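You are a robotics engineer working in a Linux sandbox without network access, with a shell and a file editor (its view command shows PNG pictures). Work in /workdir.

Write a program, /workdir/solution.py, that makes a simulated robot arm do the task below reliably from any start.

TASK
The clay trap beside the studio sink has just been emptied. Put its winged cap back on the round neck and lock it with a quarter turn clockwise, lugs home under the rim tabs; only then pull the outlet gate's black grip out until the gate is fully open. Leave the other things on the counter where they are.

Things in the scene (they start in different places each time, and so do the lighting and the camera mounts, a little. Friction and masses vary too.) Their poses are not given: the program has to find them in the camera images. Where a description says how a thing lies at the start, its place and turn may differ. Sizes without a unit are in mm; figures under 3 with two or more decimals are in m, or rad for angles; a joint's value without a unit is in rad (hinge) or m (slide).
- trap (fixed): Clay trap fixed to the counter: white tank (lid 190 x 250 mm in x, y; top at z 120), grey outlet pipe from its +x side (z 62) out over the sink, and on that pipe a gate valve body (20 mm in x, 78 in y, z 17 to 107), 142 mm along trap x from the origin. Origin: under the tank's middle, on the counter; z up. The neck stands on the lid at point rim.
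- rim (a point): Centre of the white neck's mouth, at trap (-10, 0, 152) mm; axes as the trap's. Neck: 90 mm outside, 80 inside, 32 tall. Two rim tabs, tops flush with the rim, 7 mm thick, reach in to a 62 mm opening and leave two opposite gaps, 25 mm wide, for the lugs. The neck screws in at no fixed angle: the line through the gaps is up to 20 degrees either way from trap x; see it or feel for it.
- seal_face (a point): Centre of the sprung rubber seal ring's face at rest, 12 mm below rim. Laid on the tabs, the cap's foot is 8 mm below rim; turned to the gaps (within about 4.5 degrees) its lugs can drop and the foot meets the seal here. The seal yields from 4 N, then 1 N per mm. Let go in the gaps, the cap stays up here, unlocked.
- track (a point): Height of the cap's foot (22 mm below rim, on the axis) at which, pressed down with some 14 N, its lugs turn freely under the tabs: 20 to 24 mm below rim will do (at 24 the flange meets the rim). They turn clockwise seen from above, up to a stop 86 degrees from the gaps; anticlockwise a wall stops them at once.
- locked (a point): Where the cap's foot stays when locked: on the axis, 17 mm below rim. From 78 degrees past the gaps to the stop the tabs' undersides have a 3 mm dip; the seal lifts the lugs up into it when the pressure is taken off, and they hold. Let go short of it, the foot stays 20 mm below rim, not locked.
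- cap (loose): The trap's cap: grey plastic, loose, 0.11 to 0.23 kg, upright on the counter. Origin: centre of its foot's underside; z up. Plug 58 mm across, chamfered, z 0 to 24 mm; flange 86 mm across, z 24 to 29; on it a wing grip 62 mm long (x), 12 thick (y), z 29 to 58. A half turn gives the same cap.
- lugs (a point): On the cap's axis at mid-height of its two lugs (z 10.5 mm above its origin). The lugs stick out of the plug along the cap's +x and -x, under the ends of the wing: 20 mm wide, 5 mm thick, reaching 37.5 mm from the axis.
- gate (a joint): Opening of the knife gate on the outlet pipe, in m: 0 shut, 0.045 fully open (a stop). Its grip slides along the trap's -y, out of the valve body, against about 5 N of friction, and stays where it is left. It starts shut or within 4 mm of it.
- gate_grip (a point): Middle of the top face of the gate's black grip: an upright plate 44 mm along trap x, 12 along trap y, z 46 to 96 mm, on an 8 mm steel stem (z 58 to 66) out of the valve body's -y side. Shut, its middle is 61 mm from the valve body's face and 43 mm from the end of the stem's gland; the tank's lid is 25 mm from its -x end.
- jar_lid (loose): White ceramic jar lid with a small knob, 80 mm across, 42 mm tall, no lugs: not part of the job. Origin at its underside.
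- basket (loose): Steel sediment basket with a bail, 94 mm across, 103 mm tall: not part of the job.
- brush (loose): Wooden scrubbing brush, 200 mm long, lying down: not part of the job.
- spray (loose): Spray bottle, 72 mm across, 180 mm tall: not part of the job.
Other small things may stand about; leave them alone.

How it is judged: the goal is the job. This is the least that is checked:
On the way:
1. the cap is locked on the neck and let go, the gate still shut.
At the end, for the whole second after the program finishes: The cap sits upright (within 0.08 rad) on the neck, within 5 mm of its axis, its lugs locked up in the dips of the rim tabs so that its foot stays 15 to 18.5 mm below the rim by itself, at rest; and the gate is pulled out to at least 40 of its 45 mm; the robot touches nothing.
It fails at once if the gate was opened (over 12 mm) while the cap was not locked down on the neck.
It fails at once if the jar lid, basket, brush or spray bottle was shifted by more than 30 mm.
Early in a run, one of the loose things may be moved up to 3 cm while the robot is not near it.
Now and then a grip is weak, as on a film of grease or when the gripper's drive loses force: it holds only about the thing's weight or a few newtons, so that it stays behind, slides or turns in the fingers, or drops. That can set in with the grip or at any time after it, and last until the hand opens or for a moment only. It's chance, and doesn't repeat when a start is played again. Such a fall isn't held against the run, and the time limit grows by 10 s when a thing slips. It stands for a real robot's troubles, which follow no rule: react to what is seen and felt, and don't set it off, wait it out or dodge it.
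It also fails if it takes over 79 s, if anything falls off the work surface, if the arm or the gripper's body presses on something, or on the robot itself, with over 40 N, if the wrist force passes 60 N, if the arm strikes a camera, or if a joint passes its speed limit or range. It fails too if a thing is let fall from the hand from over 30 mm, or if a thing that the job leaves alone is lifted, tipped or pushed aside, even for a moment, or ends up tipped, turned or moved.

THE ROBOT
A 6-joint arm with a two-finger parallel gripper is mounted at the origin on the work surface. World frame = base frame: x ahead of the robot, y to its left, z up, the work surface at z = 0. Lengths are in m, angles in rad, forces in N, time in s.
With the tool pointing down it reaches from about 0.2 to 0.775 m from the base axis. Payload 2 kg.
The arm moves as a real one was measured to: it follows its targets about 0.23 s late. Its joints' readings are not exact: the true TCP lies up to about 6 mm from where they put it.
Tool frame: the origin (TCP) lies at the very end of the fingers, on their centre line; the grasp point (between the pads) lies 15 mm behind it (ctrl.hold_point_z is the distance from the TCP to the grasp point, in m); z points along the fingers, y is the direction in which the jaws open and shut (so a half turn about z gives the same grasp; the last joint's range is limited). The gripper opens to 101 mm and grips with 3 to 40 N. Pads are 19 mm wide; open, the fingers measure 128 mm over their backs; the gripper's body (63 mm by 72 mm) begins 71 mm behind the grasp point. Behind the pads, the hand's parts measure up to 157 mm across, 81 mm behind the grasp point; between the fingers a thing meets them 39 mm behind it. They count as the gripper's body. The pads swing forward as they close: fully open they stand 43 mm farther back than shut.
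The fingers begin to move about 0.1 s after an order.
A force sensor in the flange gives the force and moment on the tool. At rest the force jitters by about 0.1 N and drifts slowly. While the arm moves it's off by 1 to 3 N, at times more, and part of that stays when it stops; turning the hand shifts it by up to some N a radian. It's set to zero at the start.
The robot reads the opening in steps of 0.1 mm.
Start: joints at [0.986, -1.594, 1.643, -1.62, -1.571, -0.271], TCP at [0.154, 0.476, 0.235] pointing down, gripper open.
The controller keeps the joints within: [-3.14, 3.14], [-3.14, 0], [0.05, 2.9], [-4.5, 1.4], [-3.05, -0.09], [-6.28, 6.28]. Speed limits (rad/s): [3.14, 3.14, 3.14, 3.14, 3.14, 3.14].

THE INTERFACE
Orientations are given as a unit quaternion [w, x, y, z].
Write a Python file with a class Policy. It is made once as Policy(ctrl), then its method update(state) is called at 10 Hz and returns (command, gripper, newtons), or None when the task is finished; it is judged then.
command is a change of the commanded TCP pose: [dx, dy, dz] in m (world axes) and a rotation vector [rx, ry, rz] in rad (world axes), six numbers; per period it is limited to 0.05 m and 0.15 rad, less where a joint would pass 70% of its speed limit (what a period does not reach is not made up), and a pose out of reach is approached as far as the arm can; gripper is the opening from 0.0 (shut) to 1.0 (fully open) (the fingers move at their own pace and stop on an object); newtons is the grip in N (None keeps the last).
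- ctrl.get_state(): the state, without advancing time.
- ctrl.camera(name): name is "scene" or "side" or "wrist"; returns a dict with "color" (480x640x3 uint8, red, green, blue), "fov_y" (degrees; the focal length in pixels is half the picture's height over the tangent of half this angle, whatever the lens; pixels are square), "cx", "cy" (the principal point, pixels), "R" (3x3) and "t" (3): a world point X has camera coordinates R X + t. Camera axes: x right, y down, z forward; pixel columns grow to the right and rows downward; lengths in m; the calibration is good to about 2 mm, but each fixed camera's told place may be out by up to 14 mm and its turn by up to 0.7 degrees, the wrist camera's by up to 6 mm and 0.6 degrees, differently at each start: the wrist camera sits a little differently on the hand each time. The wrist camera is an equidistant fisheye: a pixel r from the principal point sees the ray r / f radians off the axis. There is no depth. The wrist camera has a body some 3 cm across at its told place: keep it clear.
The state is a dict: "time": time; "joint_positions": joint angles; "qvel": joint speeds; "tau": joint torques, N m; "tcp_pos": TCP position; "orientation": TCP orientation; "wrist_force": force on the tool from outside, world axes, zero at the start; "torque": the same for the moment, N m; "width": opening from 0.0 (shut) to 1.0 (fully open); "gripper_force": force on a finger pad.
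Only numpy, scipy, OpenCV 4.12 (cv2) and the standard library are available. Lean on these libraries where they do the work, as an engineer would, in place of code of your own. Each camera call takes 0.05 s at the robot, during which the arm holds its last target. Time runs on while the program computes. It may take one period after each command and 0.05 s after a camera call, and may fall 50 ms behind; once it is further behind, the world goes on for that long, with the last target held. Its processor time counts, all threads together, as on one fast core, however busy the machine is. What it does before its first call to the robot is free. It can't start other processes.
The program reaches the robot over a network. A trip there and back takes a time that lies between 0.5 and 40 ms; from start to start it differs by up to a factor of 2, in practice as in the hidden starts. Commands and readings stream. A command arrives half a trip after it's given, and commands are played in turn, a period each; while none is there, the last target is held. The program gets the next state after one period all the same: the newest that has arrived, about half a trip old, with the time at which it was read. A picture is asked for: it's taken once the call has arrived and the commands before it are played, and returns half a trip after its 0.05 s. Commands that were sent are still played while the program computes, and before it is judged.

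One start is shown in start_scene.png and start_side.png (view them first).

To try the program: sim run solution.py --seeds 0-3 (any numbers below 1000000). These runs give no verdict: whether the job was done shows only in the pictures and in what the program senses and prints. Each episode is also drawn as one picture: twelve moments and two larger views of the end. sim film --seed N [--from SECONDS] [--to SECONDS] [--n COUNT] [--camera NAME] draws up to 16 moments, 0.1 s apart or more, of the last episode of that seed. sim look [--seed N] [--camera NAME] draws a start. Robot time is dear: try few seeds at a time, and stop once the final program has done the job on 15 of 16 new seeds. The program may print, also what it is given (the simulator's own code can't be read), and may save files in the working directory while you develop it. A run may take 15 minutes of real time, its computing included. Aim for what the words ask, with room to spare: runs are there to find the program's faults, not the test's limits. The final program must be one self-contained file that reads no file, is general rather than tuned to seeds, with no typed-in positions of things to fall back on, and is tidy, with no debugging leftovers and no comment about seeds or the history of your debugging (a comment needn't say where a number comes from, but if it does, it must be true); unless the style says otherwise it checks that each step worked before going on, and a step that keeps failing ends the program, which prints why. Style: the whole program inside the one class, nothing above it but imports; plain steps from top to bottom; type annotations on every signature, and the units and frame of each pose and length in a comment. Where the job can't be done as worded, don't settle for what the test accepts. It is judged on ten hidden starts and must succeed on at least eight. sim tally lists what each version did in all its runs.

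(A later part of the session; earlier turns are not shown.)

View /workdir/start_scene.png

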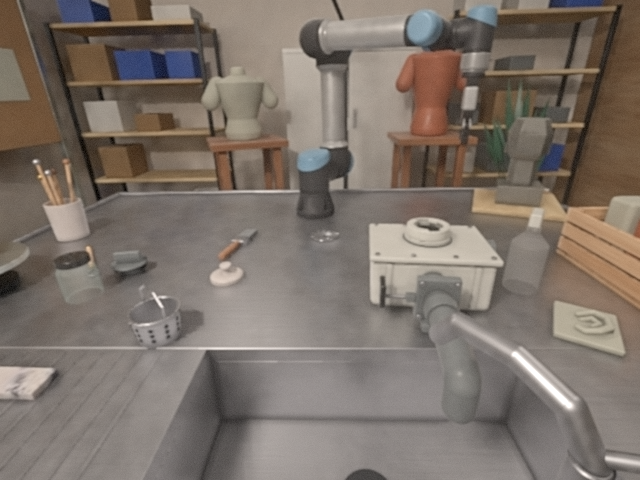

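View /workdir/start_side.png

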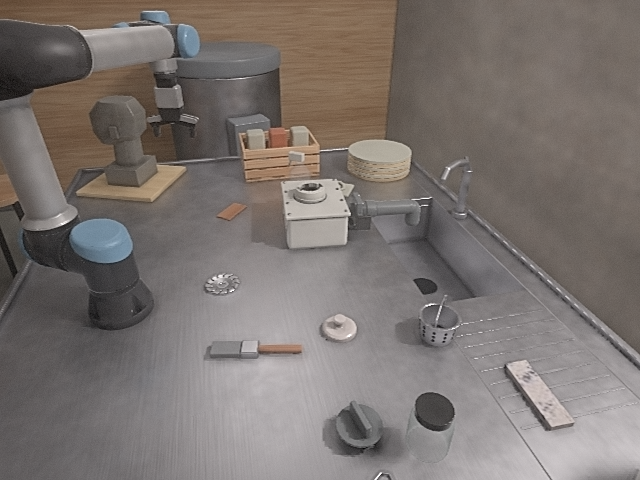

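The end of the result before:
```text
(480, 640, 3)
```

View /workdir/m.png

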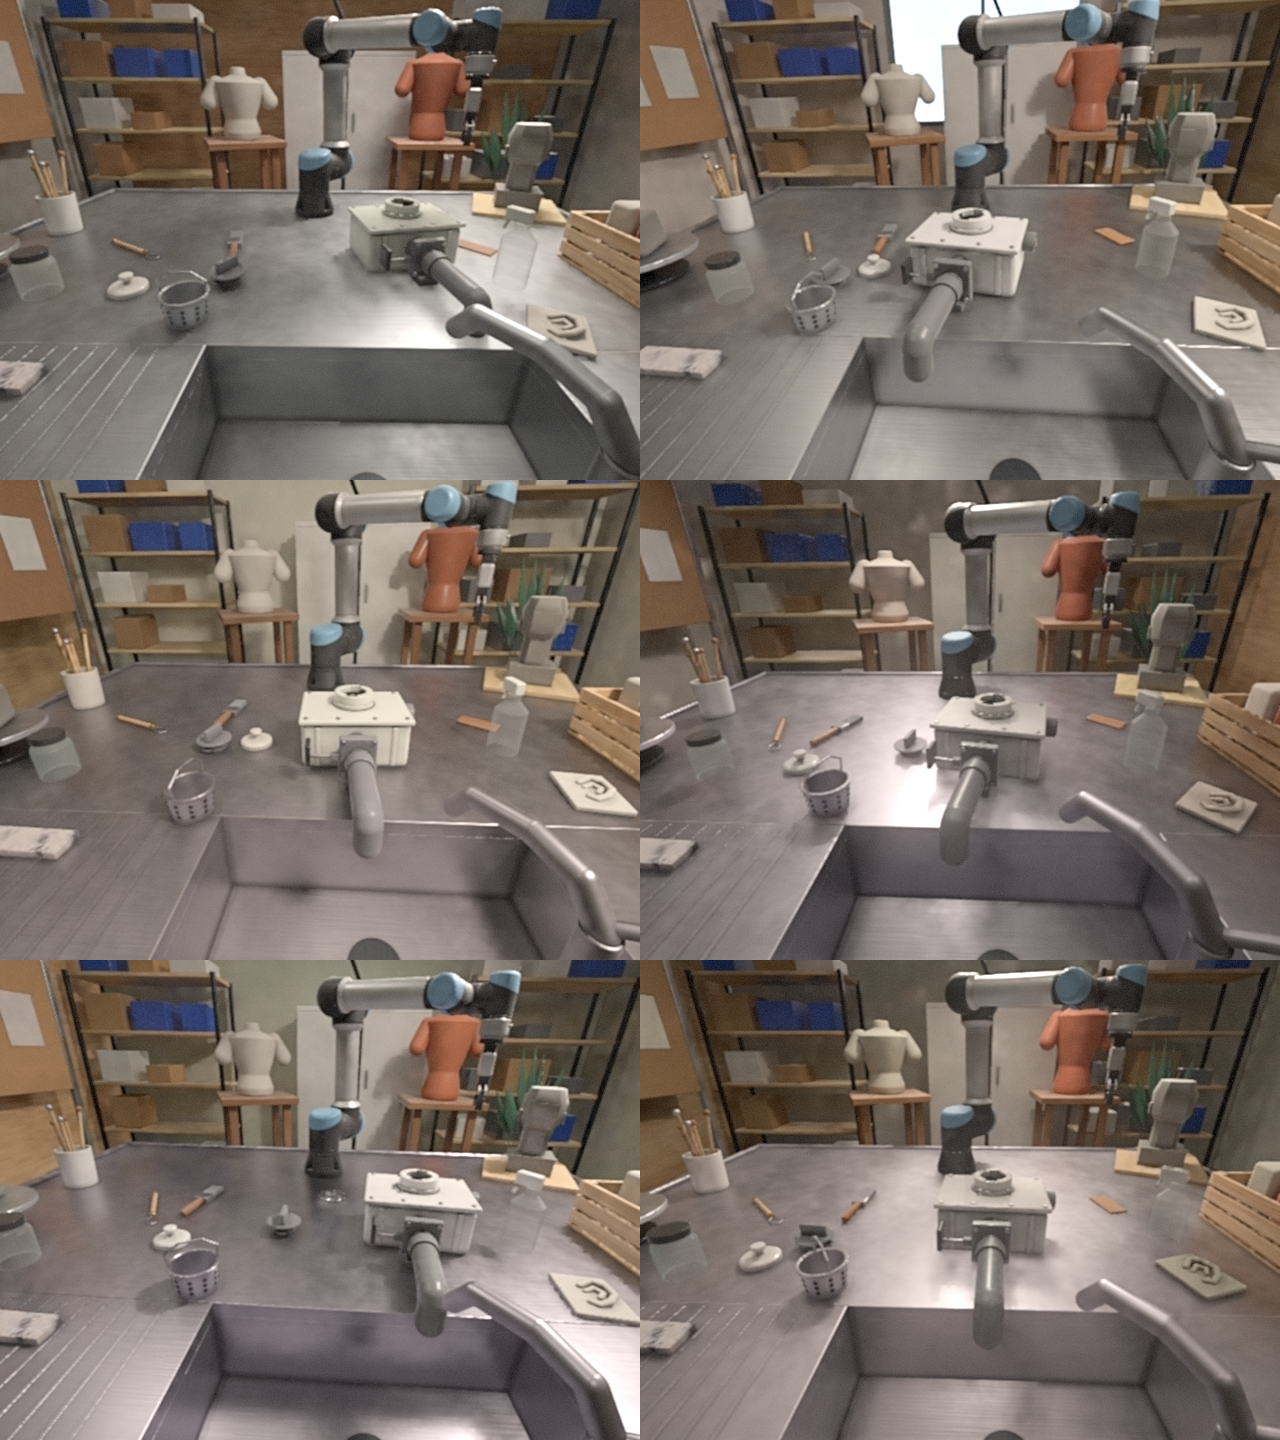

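```bash
cd /workdir; mkdir -p data; cat > probe.py <<'E'
import numpy as np, pickle, time, os
from scipy.spatial.transform import Rotation as Ro
class Policy:
    def __init__(s,ctrl):
        s.c=ctrl; s.g=s.run(); s.d=[]; s.log=[]
        st=ctrl.get_state(); s.st=st
        s.p=np.array(st['tcp_pos']); q=st['orientation']; s.R=Ro.from_quat(q,scalar_first=True)
        print(st, ctrl.hold_point_z, s.R.as_matrix(), [a for a in dir(ctrl) if a[0]!='_'])
    def update(s,st):
        s.st=st; s.log.append((st,s.p.copy()))
        return next(s.g,None)
    def snap(s,n):
        c=s.c.camera(n); s.d.append((n,c,s.c.get_state()))
    def go(s,p,R,v=0.03):
        p=np.array(p); dp=p-s.p; dr=(R*s.R.inv()).as_rotvec()
        n=int(max(np.linalg.norm(dp)/v,np.linalg.norm(dr)/0.1,1)*1.5)+1
        u=np.linspace(0,1,n+1); u=u*u*(3-2*u)
        for a in np.diff(u):
            s.p=s.p+a*dp; s.R=Ro.from_rotvec(a*dr)*s.R
            yield np.r_[a*dp,a*dr],1.0,None
        for i in range(6): yield np.zeros(6),1.0,None
    def run(s):
        for n in('scene','side','wrist'):
            s.snap(n); c=s.d[-1][1]; print(n,{k:v for k,v in c.items() if k!='color'}, -np.array(c['R']).T@c['t'])
        R0=s.R
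        yield from s.go(s.p+[0,0,.1],R0)
        R=Ro.from_euler('z',-np.pi/2)*R0
        for p in ([.42,.1,.35],[.42,-.25,.30]):
            yield from s.go(p,R); s.snap('wrist'); print(s.st)
        s.snap('scene');s.snap('side')
        pickle.dump((s.d,s.log),open(f'data/p_{len(os.listdir("data"))}.pkl','wb'))
E
sim run probe.py --seeds 1; ls data pics
```

```text
seed 1: ran (8.44 s)
  peaks (forces smoothed over 0.04 s; joint_speed as a share of its limit): {'wrist_N': 0.85, 'joint_speed': 0.23}
  printed:
    {'time': 0.0, 'joint_positions': array([ 0.985704, -1.593888,  1.643412, -1.620324, -1.570788, -0.271284]), 'qvel': array([-2.34639806e-04,  1.24142943e-05, -4.54513164e-04, -4.56314163e-04,
            1.37717646e-03,  9.28444711e-04]), 'tau': array([ 2.72054313e-02, -2.14099785e+01, -2.24717005e+01, -2.39877431e+00,
            1.67940156e-02,  2.34131462e-02]), 'tcp_pos': array([0.15432277, 0.47558739, 0.23498459]), 'orientation': array([-4.54277685e-06,  8.08913844e-01,  5.87927201e-01,  2.64888213e-07]), 'wrist_force': array([0., 0., 0.]), 'torque': array([0.01083972, 0.00722606, 0.00408452]), 'gripper_force': 0.0, 'width': 1.0003670634920634} 0.015 [[ 3.08683213e-01  9.51164904e-01 -4.91310067e-06]
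     [ 9.51164904e-01 -3.08683213e-01  7.66090013e-06]
     [ 5.77018764e-06 -7.03796019e-06 -1.00000000e+00]] ['PlanningError', 'camera', 'get_state', 'hold_point_z']
    scene {'fov_y': 72.07187006262387, 'cx': 321.9346334486887, 'cy': 237.54372317104696, 'R': array([[-0.0172684 ,  0.99979471,  0.01059905],
           [ 0.37991395,  0.01636668, -0.92487703],
           [-0.92486064, -0.01194442, -0.38011858]]), 't': array([-0.02424818, -0.10681602,  1.27043949])} [1.21514164 0.04116609 0.38438298]
    side {'fov_y': 58.209331822949586, 'cx': 317.0131042575304, 'cy': 240.37554316826984, 'R': array([[ 0.96812855, -0.24913737, -0.02564521],
           [-0.15523911, -0.51656938, -0.84205516],
           [ 0.19653988,  0.81919879, -0.53878143]]), 't': array([-0.49911174,  0.18153657,  1.07984781])} [ 0.29915274 -0.91518117  0.72186592]
    wrist {'fov_y': 65.70646984690485, 'cx': 319.9291518811906, 'cy': 239.2568051167131, 'R': array([[ 9.51337642e-01, -3.08149771e-01,  6.40462073e-04],
           [-2.85380198e-01, -8.80254200e-01,  3.79091924e-01],
           [-1.16253320e-01, -3.60827192e-01, -9.25358797e-01]]), 't': array([-0.0113363 ,  0.38692198,  0.60051236])} [0.19101608 0.55377761 0.40901766]
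    {'time': 4.425, 'joint_positions': array([-0.081648, -1.73238 ,  1.471728, -1.310088, -1.570788,  0.231768]), 'qvel': array([-0.00195169,  0.0009447 , -0.00182417,  0.0017705 , -0.00069511,
            0.00144439]), 'tau': array([ 4.74725755e-02, -1.46715548e+01, -2.18685688e+01, -2.36082622e+00,
           -1.09912812e-02, -1.32606977e-02]), 'tcp_pos': array([0.41992752, 0.10008804, 0.34998376]), 'orientation': array([-2.03971448e-06,  9.87746408e-01, -1.56067397e-01, -2.83963096e-05]), 'wrist_force': array([-7.75293349,  1.44252709, -0.23101627]), 'torque': array([-0.00958421,  0.02637166, -0.04265266]), 'gripper_force': 0.0, 'width': 1.0003670634920634}
    {'time': 6.9, 'joint_positions': array([-0.81438 , -1.616316,  1.498752, -1.4532  , -1.570788, -0.500616]), 'qvel': array([-1.27339597e-03,  1.72059737e-03,  1.32214094e-05, -5.85293920e-04,
            2.82236391e-04, -1.64982852e-03]), 'tau': array([ 5.21631663e-02, -2.04252553e+01, -2.23860885e+01, -2.38002010e+00,
           -7.18039227e-03,  3.55171023e-02]), 'tcp_pos': array([ 0.41999208, -0.2498218 ,  0.30003854]), 'orientation': array([-1.31735005e-05,  9.87719238e-01, -1.56239263e-01, -1.02493014e-05]), 'wrist_force': array([-7.22463832,  1.80538529,  0.01303527]), 'torque': array([-0.028093  ,  0.03105969, -0.033902  ]), 'gripper_force': 0.0, 'width': 1.0003670634920634}
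seed 1 drawn, picture: /workdir/pics/film_1_1.png
1 run
data:
p_0.pkl

pics:
film_1_1.png
look_1.png
look_2.png
look_3.png
look_4.png
look_5.png
look_6.png
```

```bash
cd /workdir; python3 -c "
import cv2,numpy as np,pickle
d,l=pickle.load(open('data/p_0.pkl','rb'))
I=[x[1]['color'][...,::-1] for x in d]
cv2.imwrite('m.png',np.vstack([np.hstack([I[2],I[3]]),np.hstack([I[4],I[6]])]))
for s,p in l: print(round(s['time'],2),np.round(s['tcp_pos'],4),np.round(p,4),np.round(s['wrist_force'],1))"
```

View /workdir/m.png

```text
0.0 [0.1543 0.4756 0.235 ] [0.1543 0.4756 0.235 ] [0. 0. 0.]
0.33 [0.1543 0.4755 0.235 ] [0.1543 0.4756 0.2424] [ 0.   0.1 -0.2]
0.42 [0.1543 0.4755 0.2369] [0.1543 0.4756 0.2609] [-0.1  0.5 -0.6]
0.53 [0.1543 0.4755 0.2442] [0.1543 0.4756 0.285 ] [ 0.   0.7 -0.8]
0.62 [0.1545 0.4758 0.2586] [0.1543 0.4756 0.3091] [ 0.2  0.8 -1. ]
0.72 [0.1547 0.4761 0.2781] [0.1543 0.4756 0.3276] [-0.1  0.1 -2. ]
0.82 [0.1548 0.4764 0.2988] [0.1543 0.4756 0.335 ] [ 0.   0.4 -0.2]
0.93 [0.1548 0.4763 0.3158] [0.1543 0.4756 0.335 ] [-0.5  0.7 -0. ]
1.02 [0.1547 0.4761 0.3262] [0.1543 0.4756 0.335 ] [-0.2 -0.   0.4]
1.12 [0.1545 0.4758 0.3312] [0.1543 0.4756 0.335 ] [ 0.5  0.3 -0.3]
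1.23 [0.1544 0.4757 0.3334] [0.1543 0.4756 0.335 ] [0.  0.3 0.1]
1.32 [0.1544 0.4756 0.3343] [0.1543 0.4756 0.335 ] [0.1 0.7 0.2]
1.43 [0.1543 0.4756 0.3347] [0.1543 0.4756 0.335 ] [0.3 0.3 0.2]
1.52 [0.1544 0.4756 0.3349] [0.1557 0.4737 0.3351] [0.3 0.2 0.2]
1.62 [0.1547 0.4751 0.335 ] [0.1596 0.4682 0.3353] [-0.   0.7  0. ]
1.73 [0.1562 0.473  0.3351] [0.1657 0.4594 0.3356] [-0.5  0.5 -0.2]
1.82 [0.1595 0.4684 0.3353] [0.174  0.4478 0.3361] [-0.6  1.1  0.4]
1.93 [0.1649 0.4609 0.3356] [0.1841 0.4335 0.3367] [0.  0.7 0.4]
2.02 [0.1724 0.4506 0.336 ] [0.1958 0.4169 0.3373] [-0.7  0.5 -0.4]
2.12 [0.1817 0.4377 0.3366] [0.2089 0.3984 0.3381] [-1.4  1.   0. ]
2.23 [0.1928 0.4223 0.3373] [0.2232 0.3782 0.3389] [ 0.4  1.2 -0.1]
2.33 [0.2054 0.405  0.338 ] [0.2384 0.3567 0.3397] [-1.3 -0.   0.3]
2.42 [0.2192 0.3858 0.3388] [0.2543 0.3343 0.3406] [-2.1 -0.8 -0. ]
2.52 [0.234  0.3653 0.3397] [0.2706 0.3112 0.3416] [-2.8  0.5  0.8]
2.62 [0.2495 0.3436 0.3405] [0.2872 0.2878 0.3425] [-2.9  0.2  1. ]
2.73 [0.2656 0.3211 0.3413] [0.3037 0.2644 0.3434] [-3.2 -1.8  0.3]
2.83 [0.2819 0.2982 0.3423] [0.3201 0.2413 0.3444] [-3.9 -0.8  0.6]
2.92 [0.2983 0.2752 0.3432] [0.3359 0.2188 0.3452] [-4.9 -0.6  0.3]
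3.02 [0.3145 0.2523 0.344 ] [0.3511 0.1974 0.3461] [-4.3 -1.1  0.2]
3.12 [0.3302 0.2299 0.3449] [0.3654 0.1772 0.3469] [-5.1 -0.7  0.6]
3.23 [0.3454 0.2083 0.3457] [0.3785 0.1587 0.3477] [-4.6  0.2 -0.9]
3.33 [0.3597 0.1878 0.3466] [0.3902 0.1421 0.3483] [-6.3  0.6 -0.6]
3.42 [0.373  0.1688 0.3473] [0.4003 0.1278 0.3489] [-5.3  1.   0.1]
3.52 [0.3849 0.1515 0.348 ] [0.4086 0.1161 0.3494] [-7.6  0.7 -0.4]
3.62 [0.3954 0.1364 0.3486] [0.4148 0.1074 0.3497] [-6.4  0.4 -1.2]
3.73 [0.4041 0.1236 0.3491] [0.4187 0.1019 0.3499] [-6.3  1.4 -0.8]
3.83 [0.4108 0.1138 0.3495] [0.42 0.1  0.35] [-6.8  0.9 -0.8]
3.92 [0.4154 0.107  0.3497] [0.42 0.1  0.35] [-7.3  1.1 -0.3]
4.03 [0.4179 0.1031 0.3499] [0.42 0.1  0.35] [-8.3  1.3 -0.3]
4.12 [0.4191 0.1013 0.3499] [0.42 0.1  0.35] [-7.5  1.4 -0.5]
4.22 [0.4196 0.1006 0.3499] [0.42 0.1  0.35] [-7.4  1.5 -0.5]
4.33 [0.4198 0.1002 0.35  ] [0.42 0.1  0.35] [-7.7  1.6 -0.3]
4.42 [0.4199 0.1001 0.35  ] [0.42 0.1  0.35] [-7.8  1.4 -0.2]
4.6 [0.42 0.1  0.35] [0.42   0.0969 0.3496] [-7.6  1.7 -0.5]
4.7 [0.42   0.0991 0.3499] [0.42   0.088  0.3483] [-7.9  1.7 -0.4]
4.8 [0.4201 0.0958 0.3494] [0.42   0.0741 0.3463] [-7.1  2.5  0.4]
4.9 [0.4201 0.0883 0.3483] [0.42   0.0558 0.3437] [-7.6  2.3  0.3]
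5.0 [0.4203 0.0765 0.3467] [0.42   0.034  0.3406] [-8.1  1.6  0.6]
5.1 [0.4205 0.0603 0.3444] [0.42   0.0093 0.337 ] [-7.   2.8  0. ]
5.2 [0.4208 0.0405 0.3416] [ 0.42   -0.0176  0.3332] [-7.4  2.3  0.2]
5.3 [0.4211 0.0175 0.3383] [ 0.42   -0.046   0.3291] [-7.8  1.4  0.5]
5.4 [ 0.4213 -0.0078  0.3346] [ 0.42  -0.075  0.325] [-7.7  1.1 -0.2]
5.5 [ 0.4215 -0.0349  0.3308] [ 0.42   -0.104   0.3209] [-7.5  1.   0.1]
5.6 [ 0.4217 -0.063   0.3268] [ 0.42   -0.1324  0.3168] [-7.8  2.6 -0.6]
5.7 [ 0.4218 -0.0914  0.3227] [ 0.42   -0.1593  0.313 ] [-7.9  1.  -0.6]
5.8 [ 0.4217 -0.1194  0.3188] [ 0.42   -0.184   0.3094] [-7.1  1.4 -0.5]
5.9 [ 0.4216 -0.1464  0.3149] [ 0.42   -0.2058  0.3063] [-8.1  2.  -0.2]
6.0 [ 0.4214 -0.1715  0.3113] [ 0.42   -0.2241  0.3037] [-8.3  0.2  0.4]
6.1 [ 0.4211 -0.194   0.3081] [ 0.42   -0.238   0.3017] [-7.8  1.6 -0.2]
6.2 [ 0.4209 -0.2133  0.3053] [ 0.42   -0.2469  0.3004] [-8.1  2.   0.3]
6.3 [ 0.4206 -0.2286  0.303 ] [ 0.42 -0.25  0.3 ] [-7.2  1.1 -0.5]
6.4 [ 0.4203 -0.2391  0.3015] [ 0.42 -0.25  0.3 ] [-7.6  1.6  0.5]
6.5 [ 0.4202 -0.2451  0.3007] [ 0.42 -0.25  0.3 ] [-6.9  0.8 -0.2]
6.6 [ 0.42   -0.2479  0.3002] [ 0.42 -0.25  0.3 ] [-6.9  1.7 -0.3]
6.7 [ 0.42   -0.2491  0.3001] [ 0.42 -0.25  0.3 ] [-7.5  1.4  0.2]
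6.8 [ 0.42   -0.2496  0.3001] [ 0.42 -0.25  0.3 ] [-7.2  1.8 -0.3]
6.9 [ 0.42   -0.2498  0.3   ] [ 0.42 -0.25  0.3 ] [-7.2  1.8  0. ]
```

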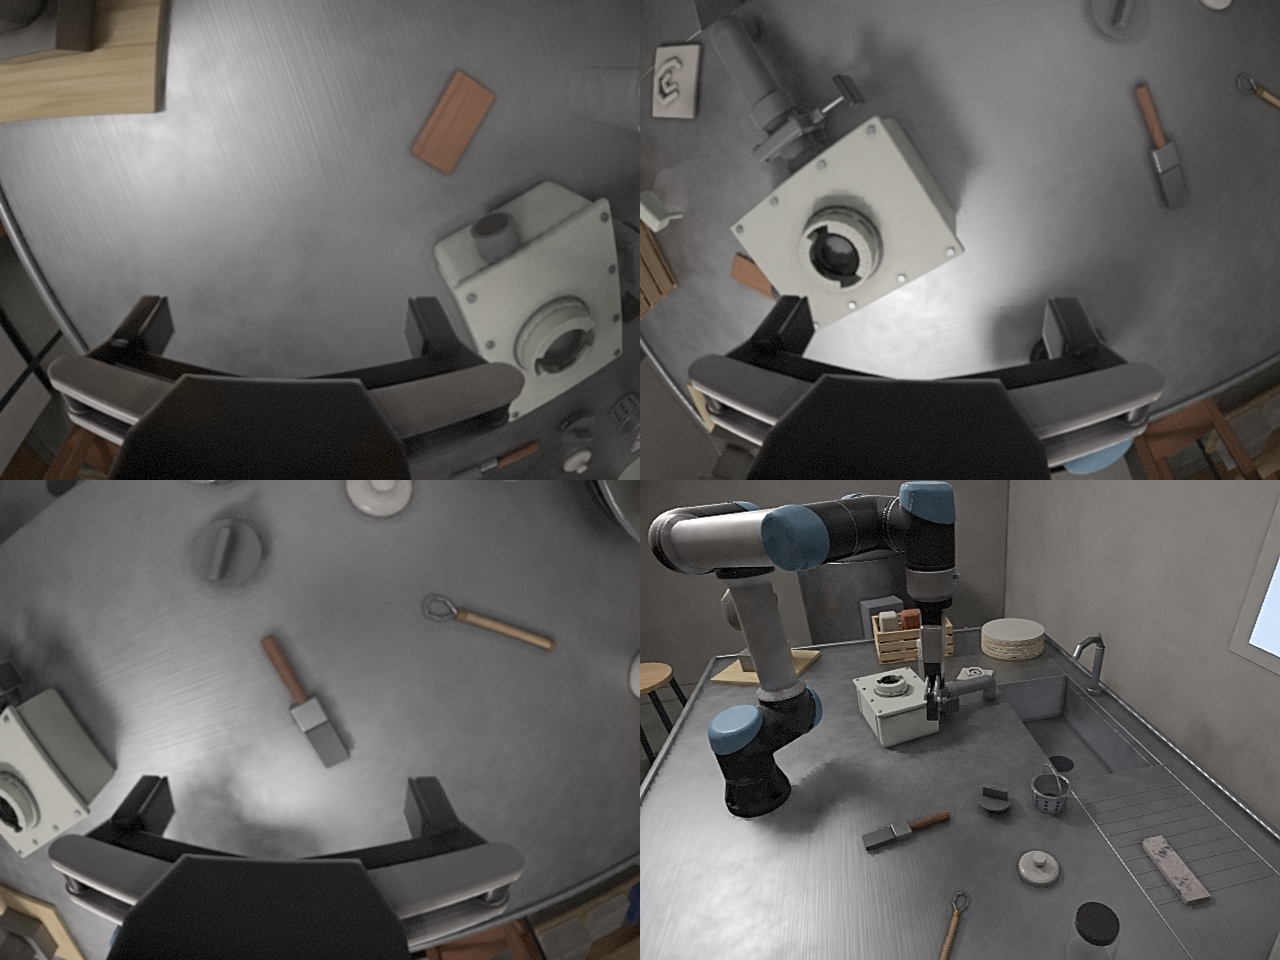

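```bash
cd /workdir; cat > vis.py <<'E'
import numpy as np, cv2
def project(c,X):
    P=X@c['R'].T+c['t']; f=240/np.tan(np.radians(c['fov_y'])/2)
    r=np.hypot(P[...,0],P[...,1])+1e-12; k=f*np.arctan2(r,P[...,2])/r
    return np.stack([c['cx']+k*P[...,0],c['cy']+k*P[...,1]],-1)
def rect(c,img,z,ctr,half,res):
    a=np.arange(-round(half/res),round(half/res)+1)*res
    X,Y=np.meshgrid(ctr[0]+a,ctr[1]+a); uv=project(c,np.dstack([X,Y,np.full_like(X,z)])).astype('f4')
    return cv2.remap(img,uv,None,cv2.INTER_LINEAR,borderMode=cv2.BORDER_REPLICATE),a
def field(c,z,ctr,half,res):
    g=cv2.GaussianBlur(np.log(cv2.cvtColor(c['color'],cv2.COLOR_RGB2GRAY).astype('f4')+20),(0,0),0.8)
    im,a=rect(c,g,z,ctr,half,res)
    G=(cv2.Sobel(im,-1,1,0)+1j*cv2.Sobel(im,-1,0,1))/8
    F=G*G/(abs(G)**2+0.02**2)
    return F,a
def circle(r,n=72):
    t=np.arange(n)*2*np.pi/n; e=np.exp(1j*t); return r*e,e
def box(a,b,step):
    P=[];N=[]
    for n,h,w in((1,a,b),(1j,b,a),(-1,a,b),(-1j,b,a)):
        s=np.linspace(-w/2,w/2,int(w/step)+3)[1:-1]; P.append(n*(h/2+1j*s)); N.append(n+0*s)
    return np.concatenate(P),np.concatenate(N)
def corr(F,P,N,res):
    h=int(abs(P).max()/res)+2; K=np.zeros((2*h+1,2*h+1),complex)
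    np.add.at(K,(np.round(P.imag/res).astype(int)+h,np.round(P.real/res).astype(int)+h),N*N/len(P))
    return cv2.filter2D(F.real.astype('f4'),-1,K.real,borderType=0)+cv2.filter2D(F.imag.astype('f4'),-1,K.imag,borderType=0)
def search(c,layers,yaws,ctr,half,res):
    Fs=[field(c,z,ctr,half,res) for z,_,_ in layers]; a=Fs[0][1]
    S=np.array([sum(corr(F,P*np.exp(1j*y),N*np.exp(1j*y),res) for (F,_),(z,P,N) in zip(Fs,layers))/len(layers) for y in yaws])
    M=S.max(0); out=[]
    for k in range(4):
        i,j=np.unravel_index(M.argmax(),M.shape); out.append((M[i,j],ctr[0]+a[j],ctr[1]+a[i],yaws[S[:,i,j].argmax()]))
        cv2.circle(M,(int(j),int(i)),int(.05/res),-1,-1)
    return np.array(out)
def trap(c):
    p,n=circle(.045);p2,n2=circle(.031)
    return search(c,[(.12,*box(.19,.25,.004)),(.152,np.r_[p,p2]-.01,np.r_[n,n2])],np.radians(np.arange(-45,46,3)),(.5,.1),.4,.004)
def cap(c,ctr=(.5,-.25),half=.35):
    return search(c,[(.029,*circle(.043)),(.058,*box(.062,.012,.002))],np.radians(np.arange(-90,90,7.5)),ctr,half,.002)
E
python3 -c "
import pickle,time
from vis import *
np.set_printoptions(precision=3,suppress=True)
d,l=pickle.load(open('data/p_0.pkl','rb'))
t=time.time();print(trap(d[3][1]),time.time()-t);print(cap(d[4][1]),time.time()-t);print(cap(d[3][1]))
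"
cat > probe2.py <<'E'
exec(open('/workdir/vis.py').read())
exec(open('/workdir/probe.py').read().replace('class Policy','class P0').replace("print(st,","(st,"))
def down(y): return Ro.from_euler('z',y)*Ro.from_euler('x',np.pi)
class Policy(P0):
    def run(s):
        np.set_printoptions(precision=3,suppress=True)
        s.snap('scene');s.snap('side')
        yield from s.go([.45,.12,.37],down(0),.04); s.snap('wrist')
        T=trap(s.d[-1][1]); print(T); _,x,y,a=T[0]
        for da,z in ((0,.23),(-1.5,.21)):
            yield from s.go([x+.02*(da==0),y,z],down(a+da)); s.snap('wrist')
        yield from s.go([.5,-.25,.33],down(0),.04); s.snap('wrist')
        C=cap(s.d[-1][1]);print(C); _,x,y,a=C[0]
        yield from s.go([x,y,.14],down(a)); s.snap('wrist')
        pickle.dump((s.d,s.log),open(f'data/q_{int(1e4*x)}.pkl','wb'))
E
sim run probe2.py --seeds 2-5; ls -tr data
```

```text
[[ 0.709  0.388  0.256  0.209]
 [ 0.333  0.668  0.376  0.052]
 [ 0.264  0.22   0.088 -0.105]
 [ 0.259  0.232  0.232 -0.209]] 0.3890190124511719
[[ 0.618  0.558 -0.2   -0.654]
 [ 0.448  0.79  -0.012 -0.262]
 [ 0.394  0.424  0.086  0.262]
 [ 0.385  0.196  0.03   1.047]] 1.2862071990966797
[[ 0.45   0.56  -0.17  -0.524]
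 [ 0.367  0.576 -0.386 -0.393]
 [ 0.349  0.822 -0.28  -0.393]
 [ 0.337  0.392 -0.166  0.131]]
seed 2: ran (14.47 s, 0.71 s of it while the program computed)
  peaks (forces smoothed over 0.04 s; joint_speed as a share of its limit): {'wrist_N': 0.78, 'joint_speed': 0.4}
  printed:
    [[ 0.814  0.512  0.028 -0.209]
     [ 0.345  0.524 -0.132  0.262]
     [ 0.312  0.588 -0.188  0.419]
     [ 0.26   0.532  0.116 -0.209]]
    [[ 0.596  0.592 -0.294 -0.131]
     [ 0.529  0.728 -0.282  0.   ]
     [ 0.482  0.514 -0.23   0.262]
     [ 0.413  0.64  -0.556  0.262]]
seed 3: ran (13.77 s, 0.72 s of it while the program computed)
  peaks (forces smoothed over 0.04 s; joint_speed as a share of its limit): {'wrist_N': 0.9, 'joint_speed': 0.44}
  printed:
    [[ 0.85   0.496  0.092  0.052]
     [ 0.307  0.544 -0.176  0.157]
     [ 0.303  0.5   -0.088  0.   ]
     [ 0.26   0.232  0.108  0.262]]
    [[ 0.608  0.528 -0.27  -0.262]
     [ 0.467  0.486 -0.168  0.393]
     [ 0.411  0.556  0.     0.   ]
     [ 0.408  0.264 -0.434  0.393]]
seed 4: ran (14.47 s, 0.7 s of it while the program computed)
  peaks (forces smoothed over 0.04 s; joint_speed as a share of its limit): {'wrist_N': 0.91, 'joint_speed': 0.43}
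  printed:
    [[ 0.764  0.504  0.12  -0.209]
     [ 0.364  0.26   0.056 -0.052]
     [ 0.327  0.568 -0.212  0.524]
     [ 0.326  0.524 -0.044  0.209]]
    [[ 0.608  0.506 -0.102 -0.262]
     [ 0.449  0.566 -0.338 -0.393]
     [ 0.444  0.718 -0.206 -0.131]
     [ 0.405  0.538  0.006 -0.262]]
seed 5: ran (14.7 s, 0.72 s of it while the program computed)
  peaks (forces smoothed over 0.04 s; joint_speed as a share of its limit): {'wrist_N': 0.81, 'joint_speed': 0.49}
  printed:
    [[ 0.668  0.468  0.252 -0.105]
     [ 0.309  0.564 -0.208  0.785]
     [ 0.298  0.512 -0.036 -0.524]
     [ 0.275  0.26   0.048 -0.105]]
    [[ 0.753  0.466 -0.07   0.   ]
     [ 0.451  0.732 -0.196  0.   ]
     [ 0.422  0.574 -0.332 -1.178]
     [ 0.395  0.216 -0.322 -1.44 ]]
seed 2 drawn, picture: /workdir/pics/film_5_2.png
seed 3 drawn, picture: /workdir/pics/film_5_3.png
seed 4 drawn, picture: /workdir/pics/film_5_4.png
seed 5 drawn, picture: /workdir/pics/film_5_5.png
4 run
p_0.pkl
q_5280.pkl
q_4660.pkl
q_5920.pkl
q_5060.pkl
```

```bash
cd /workdir; python3 -c "
import cv2,numpy as np,pickle,glob
D=[pickle.load(open(f'data/q_{n}.pkl','rb'))[0] for n in (5920,5280,5060,4660)]
cv2.imwrite('m.png',np.vstack([np.hstack([d[i][1]['color'][...,::-1] for i in (3,4)]) for d in D]))
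cv2.imwrite('m2.png',np.vstack([np.hstack([d[i][1]['color'][...,::-1] for i in (5,6)]) for d in D]))"
```

View /workdir/m.png

View /workdir/m2.png

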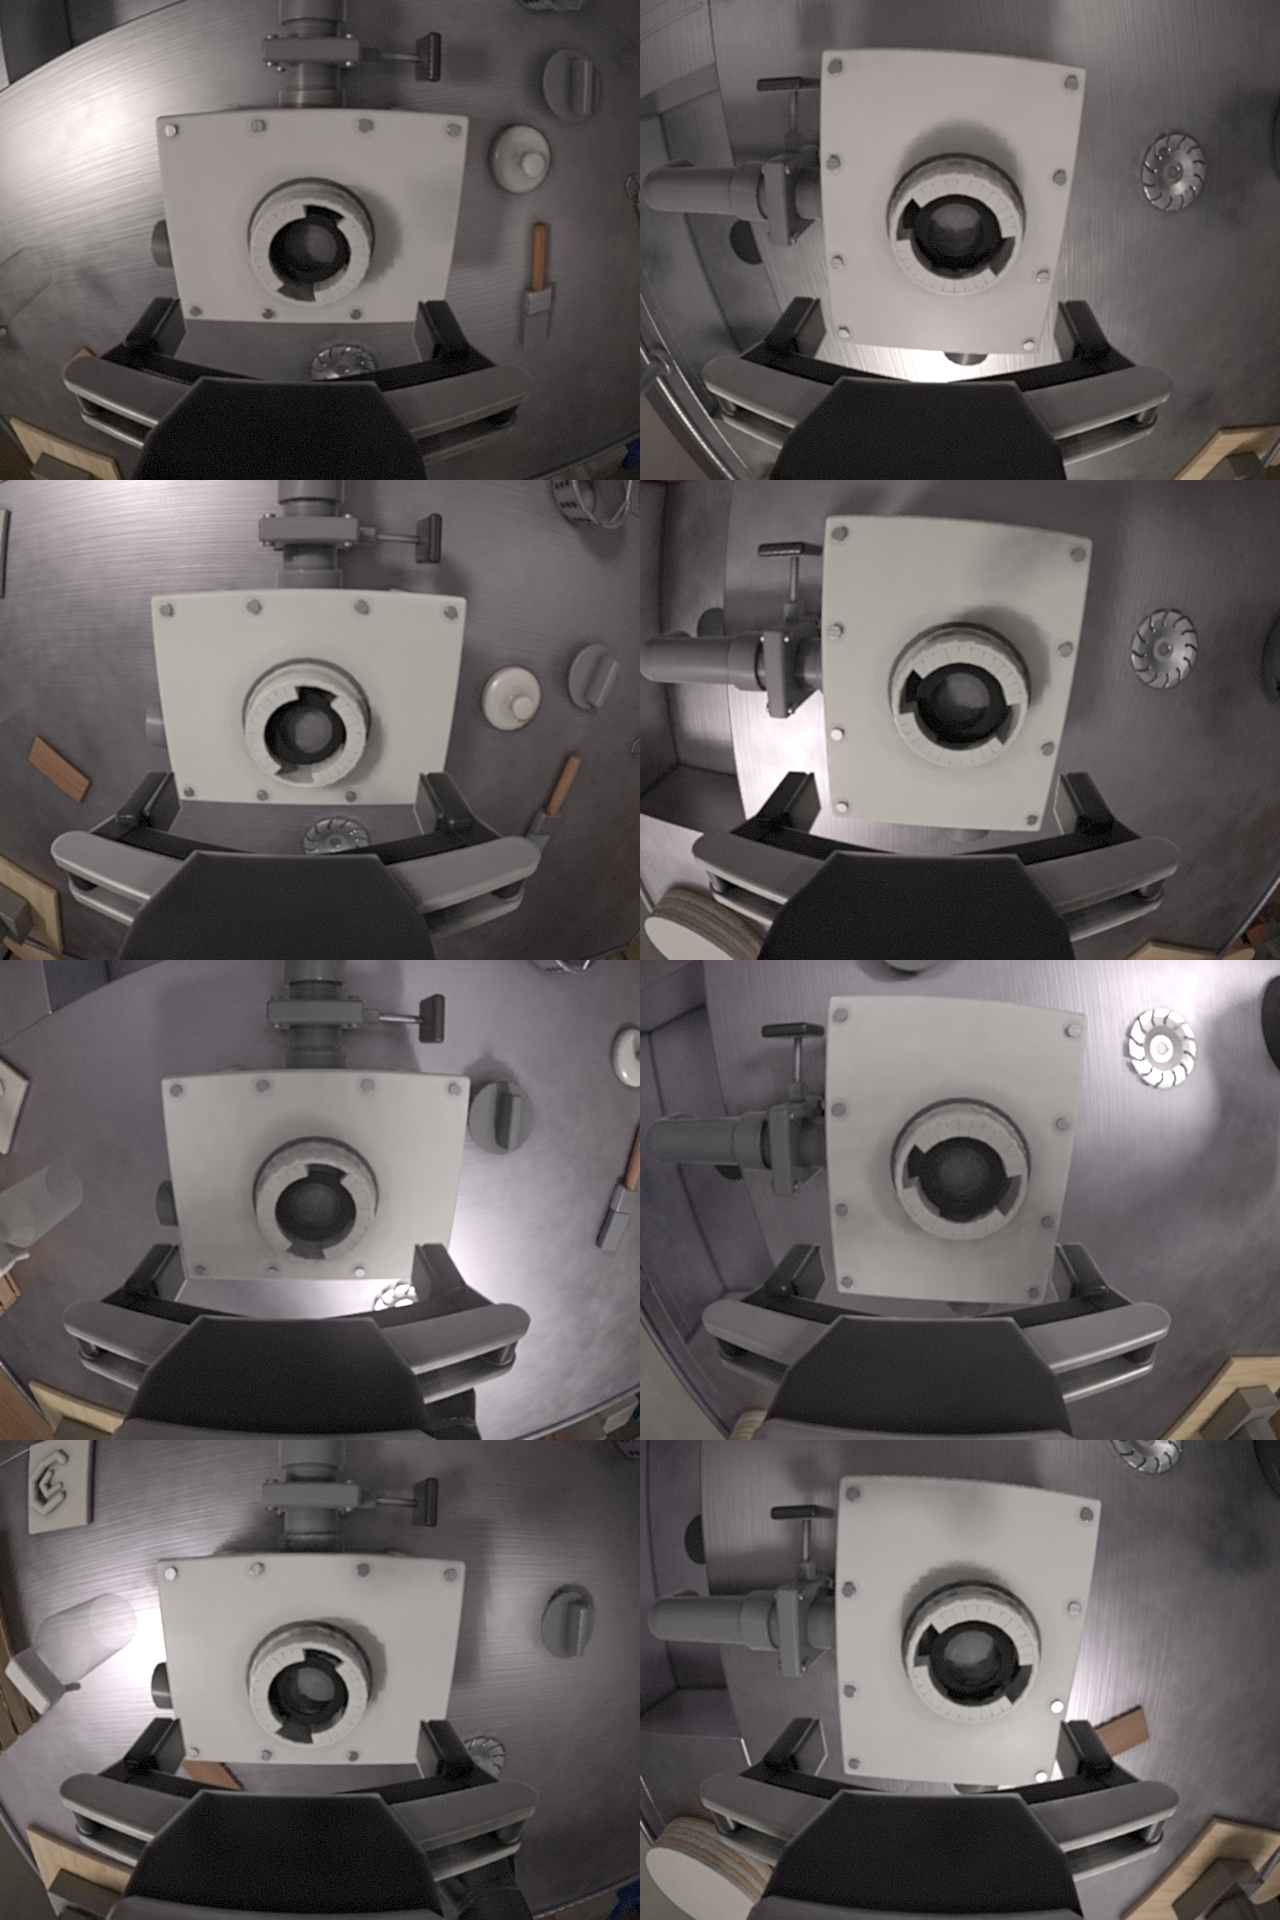

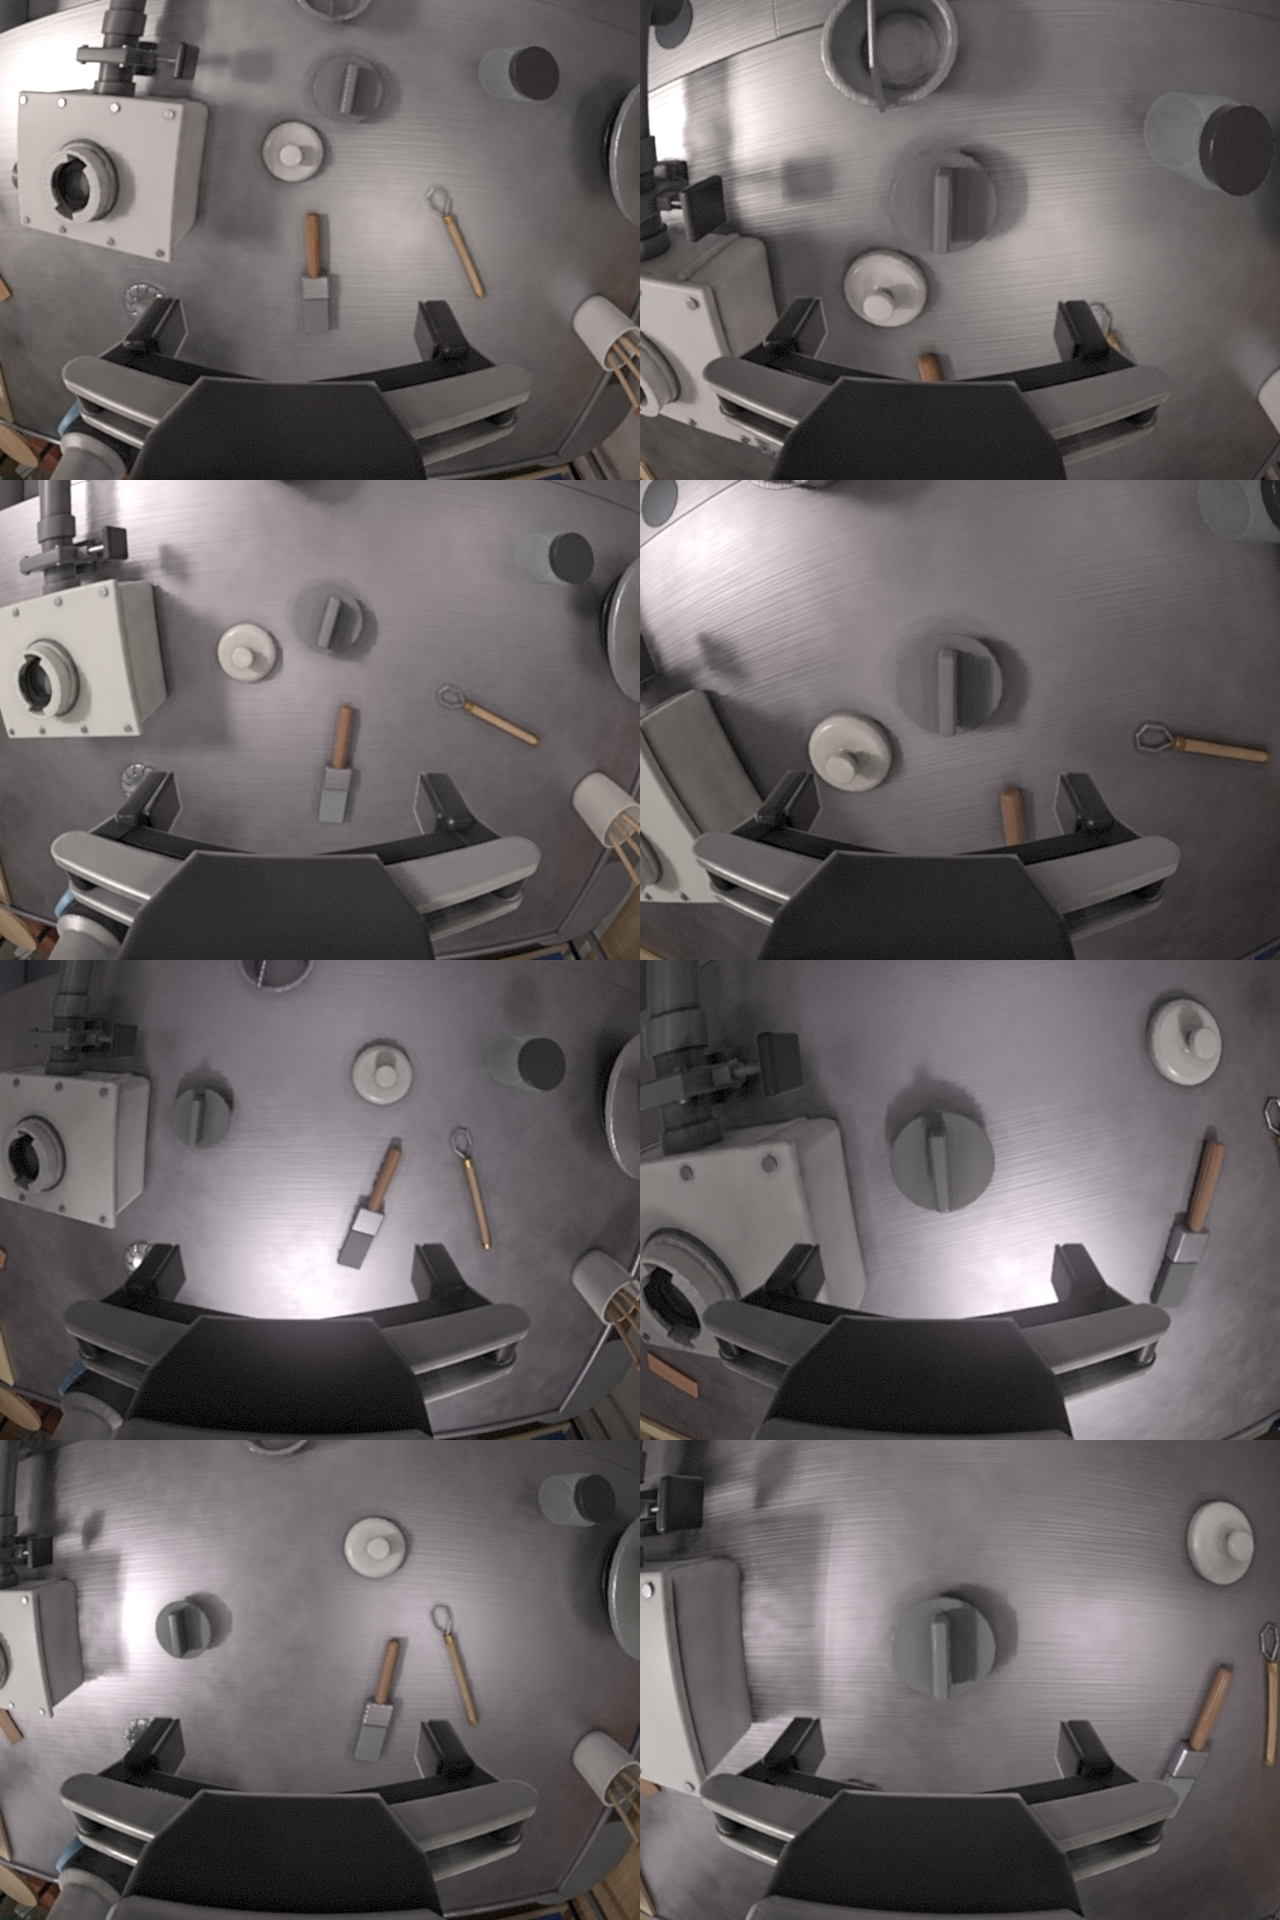

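```bash
cd /workdir; cat > t.py <<'E'
import pickle
from vis import *
D=[pickle.load(open(f'data/q_{n}.pkl','rb'))[0] for n in (5920,5280,5060,4660)]
rows=[]
for d in D:
    _,x,y,a=trap(d[2][1])[0]; n=(x-.01*np.cos(a),y-.01*np.sin(a))
    r=[rect(d[i][1],d[i][1]['color'],.152,n,.06,.0003)[0] for i in(3,4)]
    r+=[rect(d[6][1],d[6][1]['color'],z,d[6][2]['tcp_pos'][:2],.06,.0003)[0] for z in(.029,.058)]
    r=[cv2.normalize(x,None,0,255,cv2.NORM_MINMAX) for x in r]
    rows.append(np.hstack(r)[::-1,:,::-1])
cv2.imwrite('m.png',np.vstack(rows))
from scipy.spatial.transform import Rotation as Ro
for d in D:
  for n,c,s in d[2:]:
    R=Ro.from_quat(s['orientation'],scalar_first=True).as_matrix()
    print(np.round(R.T@(-c['R'].T@c['t']-s['tcp_pos']),4),np.round(Ro.from_matrix(c['R']@R).as_rotvec(),4),round(c['fov_y'],2),np.round(s['wrist_force'],1),np.round(s['torque'],2),round(np.arctan2(R[1,0],R[0,0]),2))
E
python3 t.py
```

View /workdir/m.png

```text
[ 0.0857  0.0107 -0.174 ] [ 0.3056  0.3044 -1.5486] 65.71 [-1.8 -1.  -0.4] [-0.01 -0.03 -0.03] 0.0
[ 0.0857  0.0107 -0.1741] [ 0.3056  0.3044 -1.5487] 65.71 [-1.9 -0.7  0.7] [-0.03 -0.03 -0.03] -0.21
[ 0.0857  0.0107 -0.174 ] [ 0.3057  0.3044 -1.5487] 65.71 [-3.6  1.6  0.3] [-0.04 -0.05 -0.02] -1.71
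[ 0.0857  0.0108 -0.174 ] [ 0.3055  0.3045 -1.5489] 65.71 [-1.9 -1.1 -0.4] [-0.02 -0.03 -0.03] -0.0
[ 0.0857  0.0107 -0.1741] [ 0.3056  0.3044 -1.5487] 65.71 [-2.4 -1.3  0.5] [-0.03 -0.03 -0.04] -0.13
[ 0.0857  0.0107 -0.174 ] [ 0.3056  0.3044 -1.5486] 65.71 [ 0.1 -1.9 -0.8] [-0.04  0.   -0.02] 0.0
[ 0.0857  0.0108 -0.1741] [ 0.3056  0.3045 -1.5488] 65.71 [-0.3 -2.1  0. ] [-0.03 -0.02 -0.01] 0.05
[ 0.0857  0.0107 -0.1741] [ 0.3055  0.3044 -1.5486] 65.71 [-1.7 -3.  -0.4] [-0.05  0.   -0.01] -1.45
[ 0.0857  0.0107 -0.174 ] [ 0.3055  0.3044 -1.5489] 65.71 [ 0.4 -1.9 -0.5] [-0.06 -0.01 -0.01] -0.0
[ 0.0857  0.0107 -0.1741] [ 0.3056  0.3045 -1.5487] 65.71 [-0.1 -2.7 -0.3] [-0.07 -0.   -0.01] -0.26
[ 0.0857  0.0107 -0.174 ] [ 0.3057  0.3044 -1.5486] 65.71 [0.1 5.3 0.1] [ 0.13 -0.   -0.05] 0.0
[ 0.0857  0.0107 -0.1741] [ 0.3057  0.3044 -1.5486] 65.71 [0.9 5.  0.3] [ 0.14 -0.05 -0.04] -0.21
[ 0.0857  0.0107 -0.174 ] [ 0.3056  0.3045 -1.5487] 65.71 [7.1 5.  0.3] [ 0.15 -0.23 -0.1 ] -1.71
[ 0.0857  0.0107 -0.174 ] [ 0.3056  0.3044 -1.5488] 65.71 [0.4 4.9 0.2] [ 0.11 -0.02 -0.03] -0.0
[ 0.0857  0.0108 -0.174 ] [ 0.3057  0.3045 -1.5487] 65.71 [1.  5.3 0.3] [ 0.13 -0.04 -0.06] -0.26
[ 0.0857  0.0107 -0.174 ] [ 0.3056  0.3045 -1.5486] 65.71 [ 3.5 -1.4  0.2] [-0.1  -0.22 -0.07] 0.0
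[ 0.0857  0.0108 -0.1741] [ 0.3056  0.3044 -1.5487] 65.71 [ 4.3 -1.9  0.5] [-0.09 -0.25 -0.1 ] -0.1
[ 0.0857  0.0108 -0.174 ] [ 0.3056  0.3044 -1.5486] 65.71 [ 2.9 -6.2 -0.1] [-0.37 -0.19 -0.26] -1.6
[ 0.0857  0.0107 -0.174 ] [ 0.3055  0.3044 -1.5489] 65.71 [ 3.8 -1.   0. ] [-0.07 -0.24 -0.1 ] -0.0
[ 0.0857  0.0108 -0.174 ] [ 0.3057  0.3044 -1.5487] 65.71 [ 3.9 -2.  -0.2] [-0.14 -0.25 -0.08] -0.0
```

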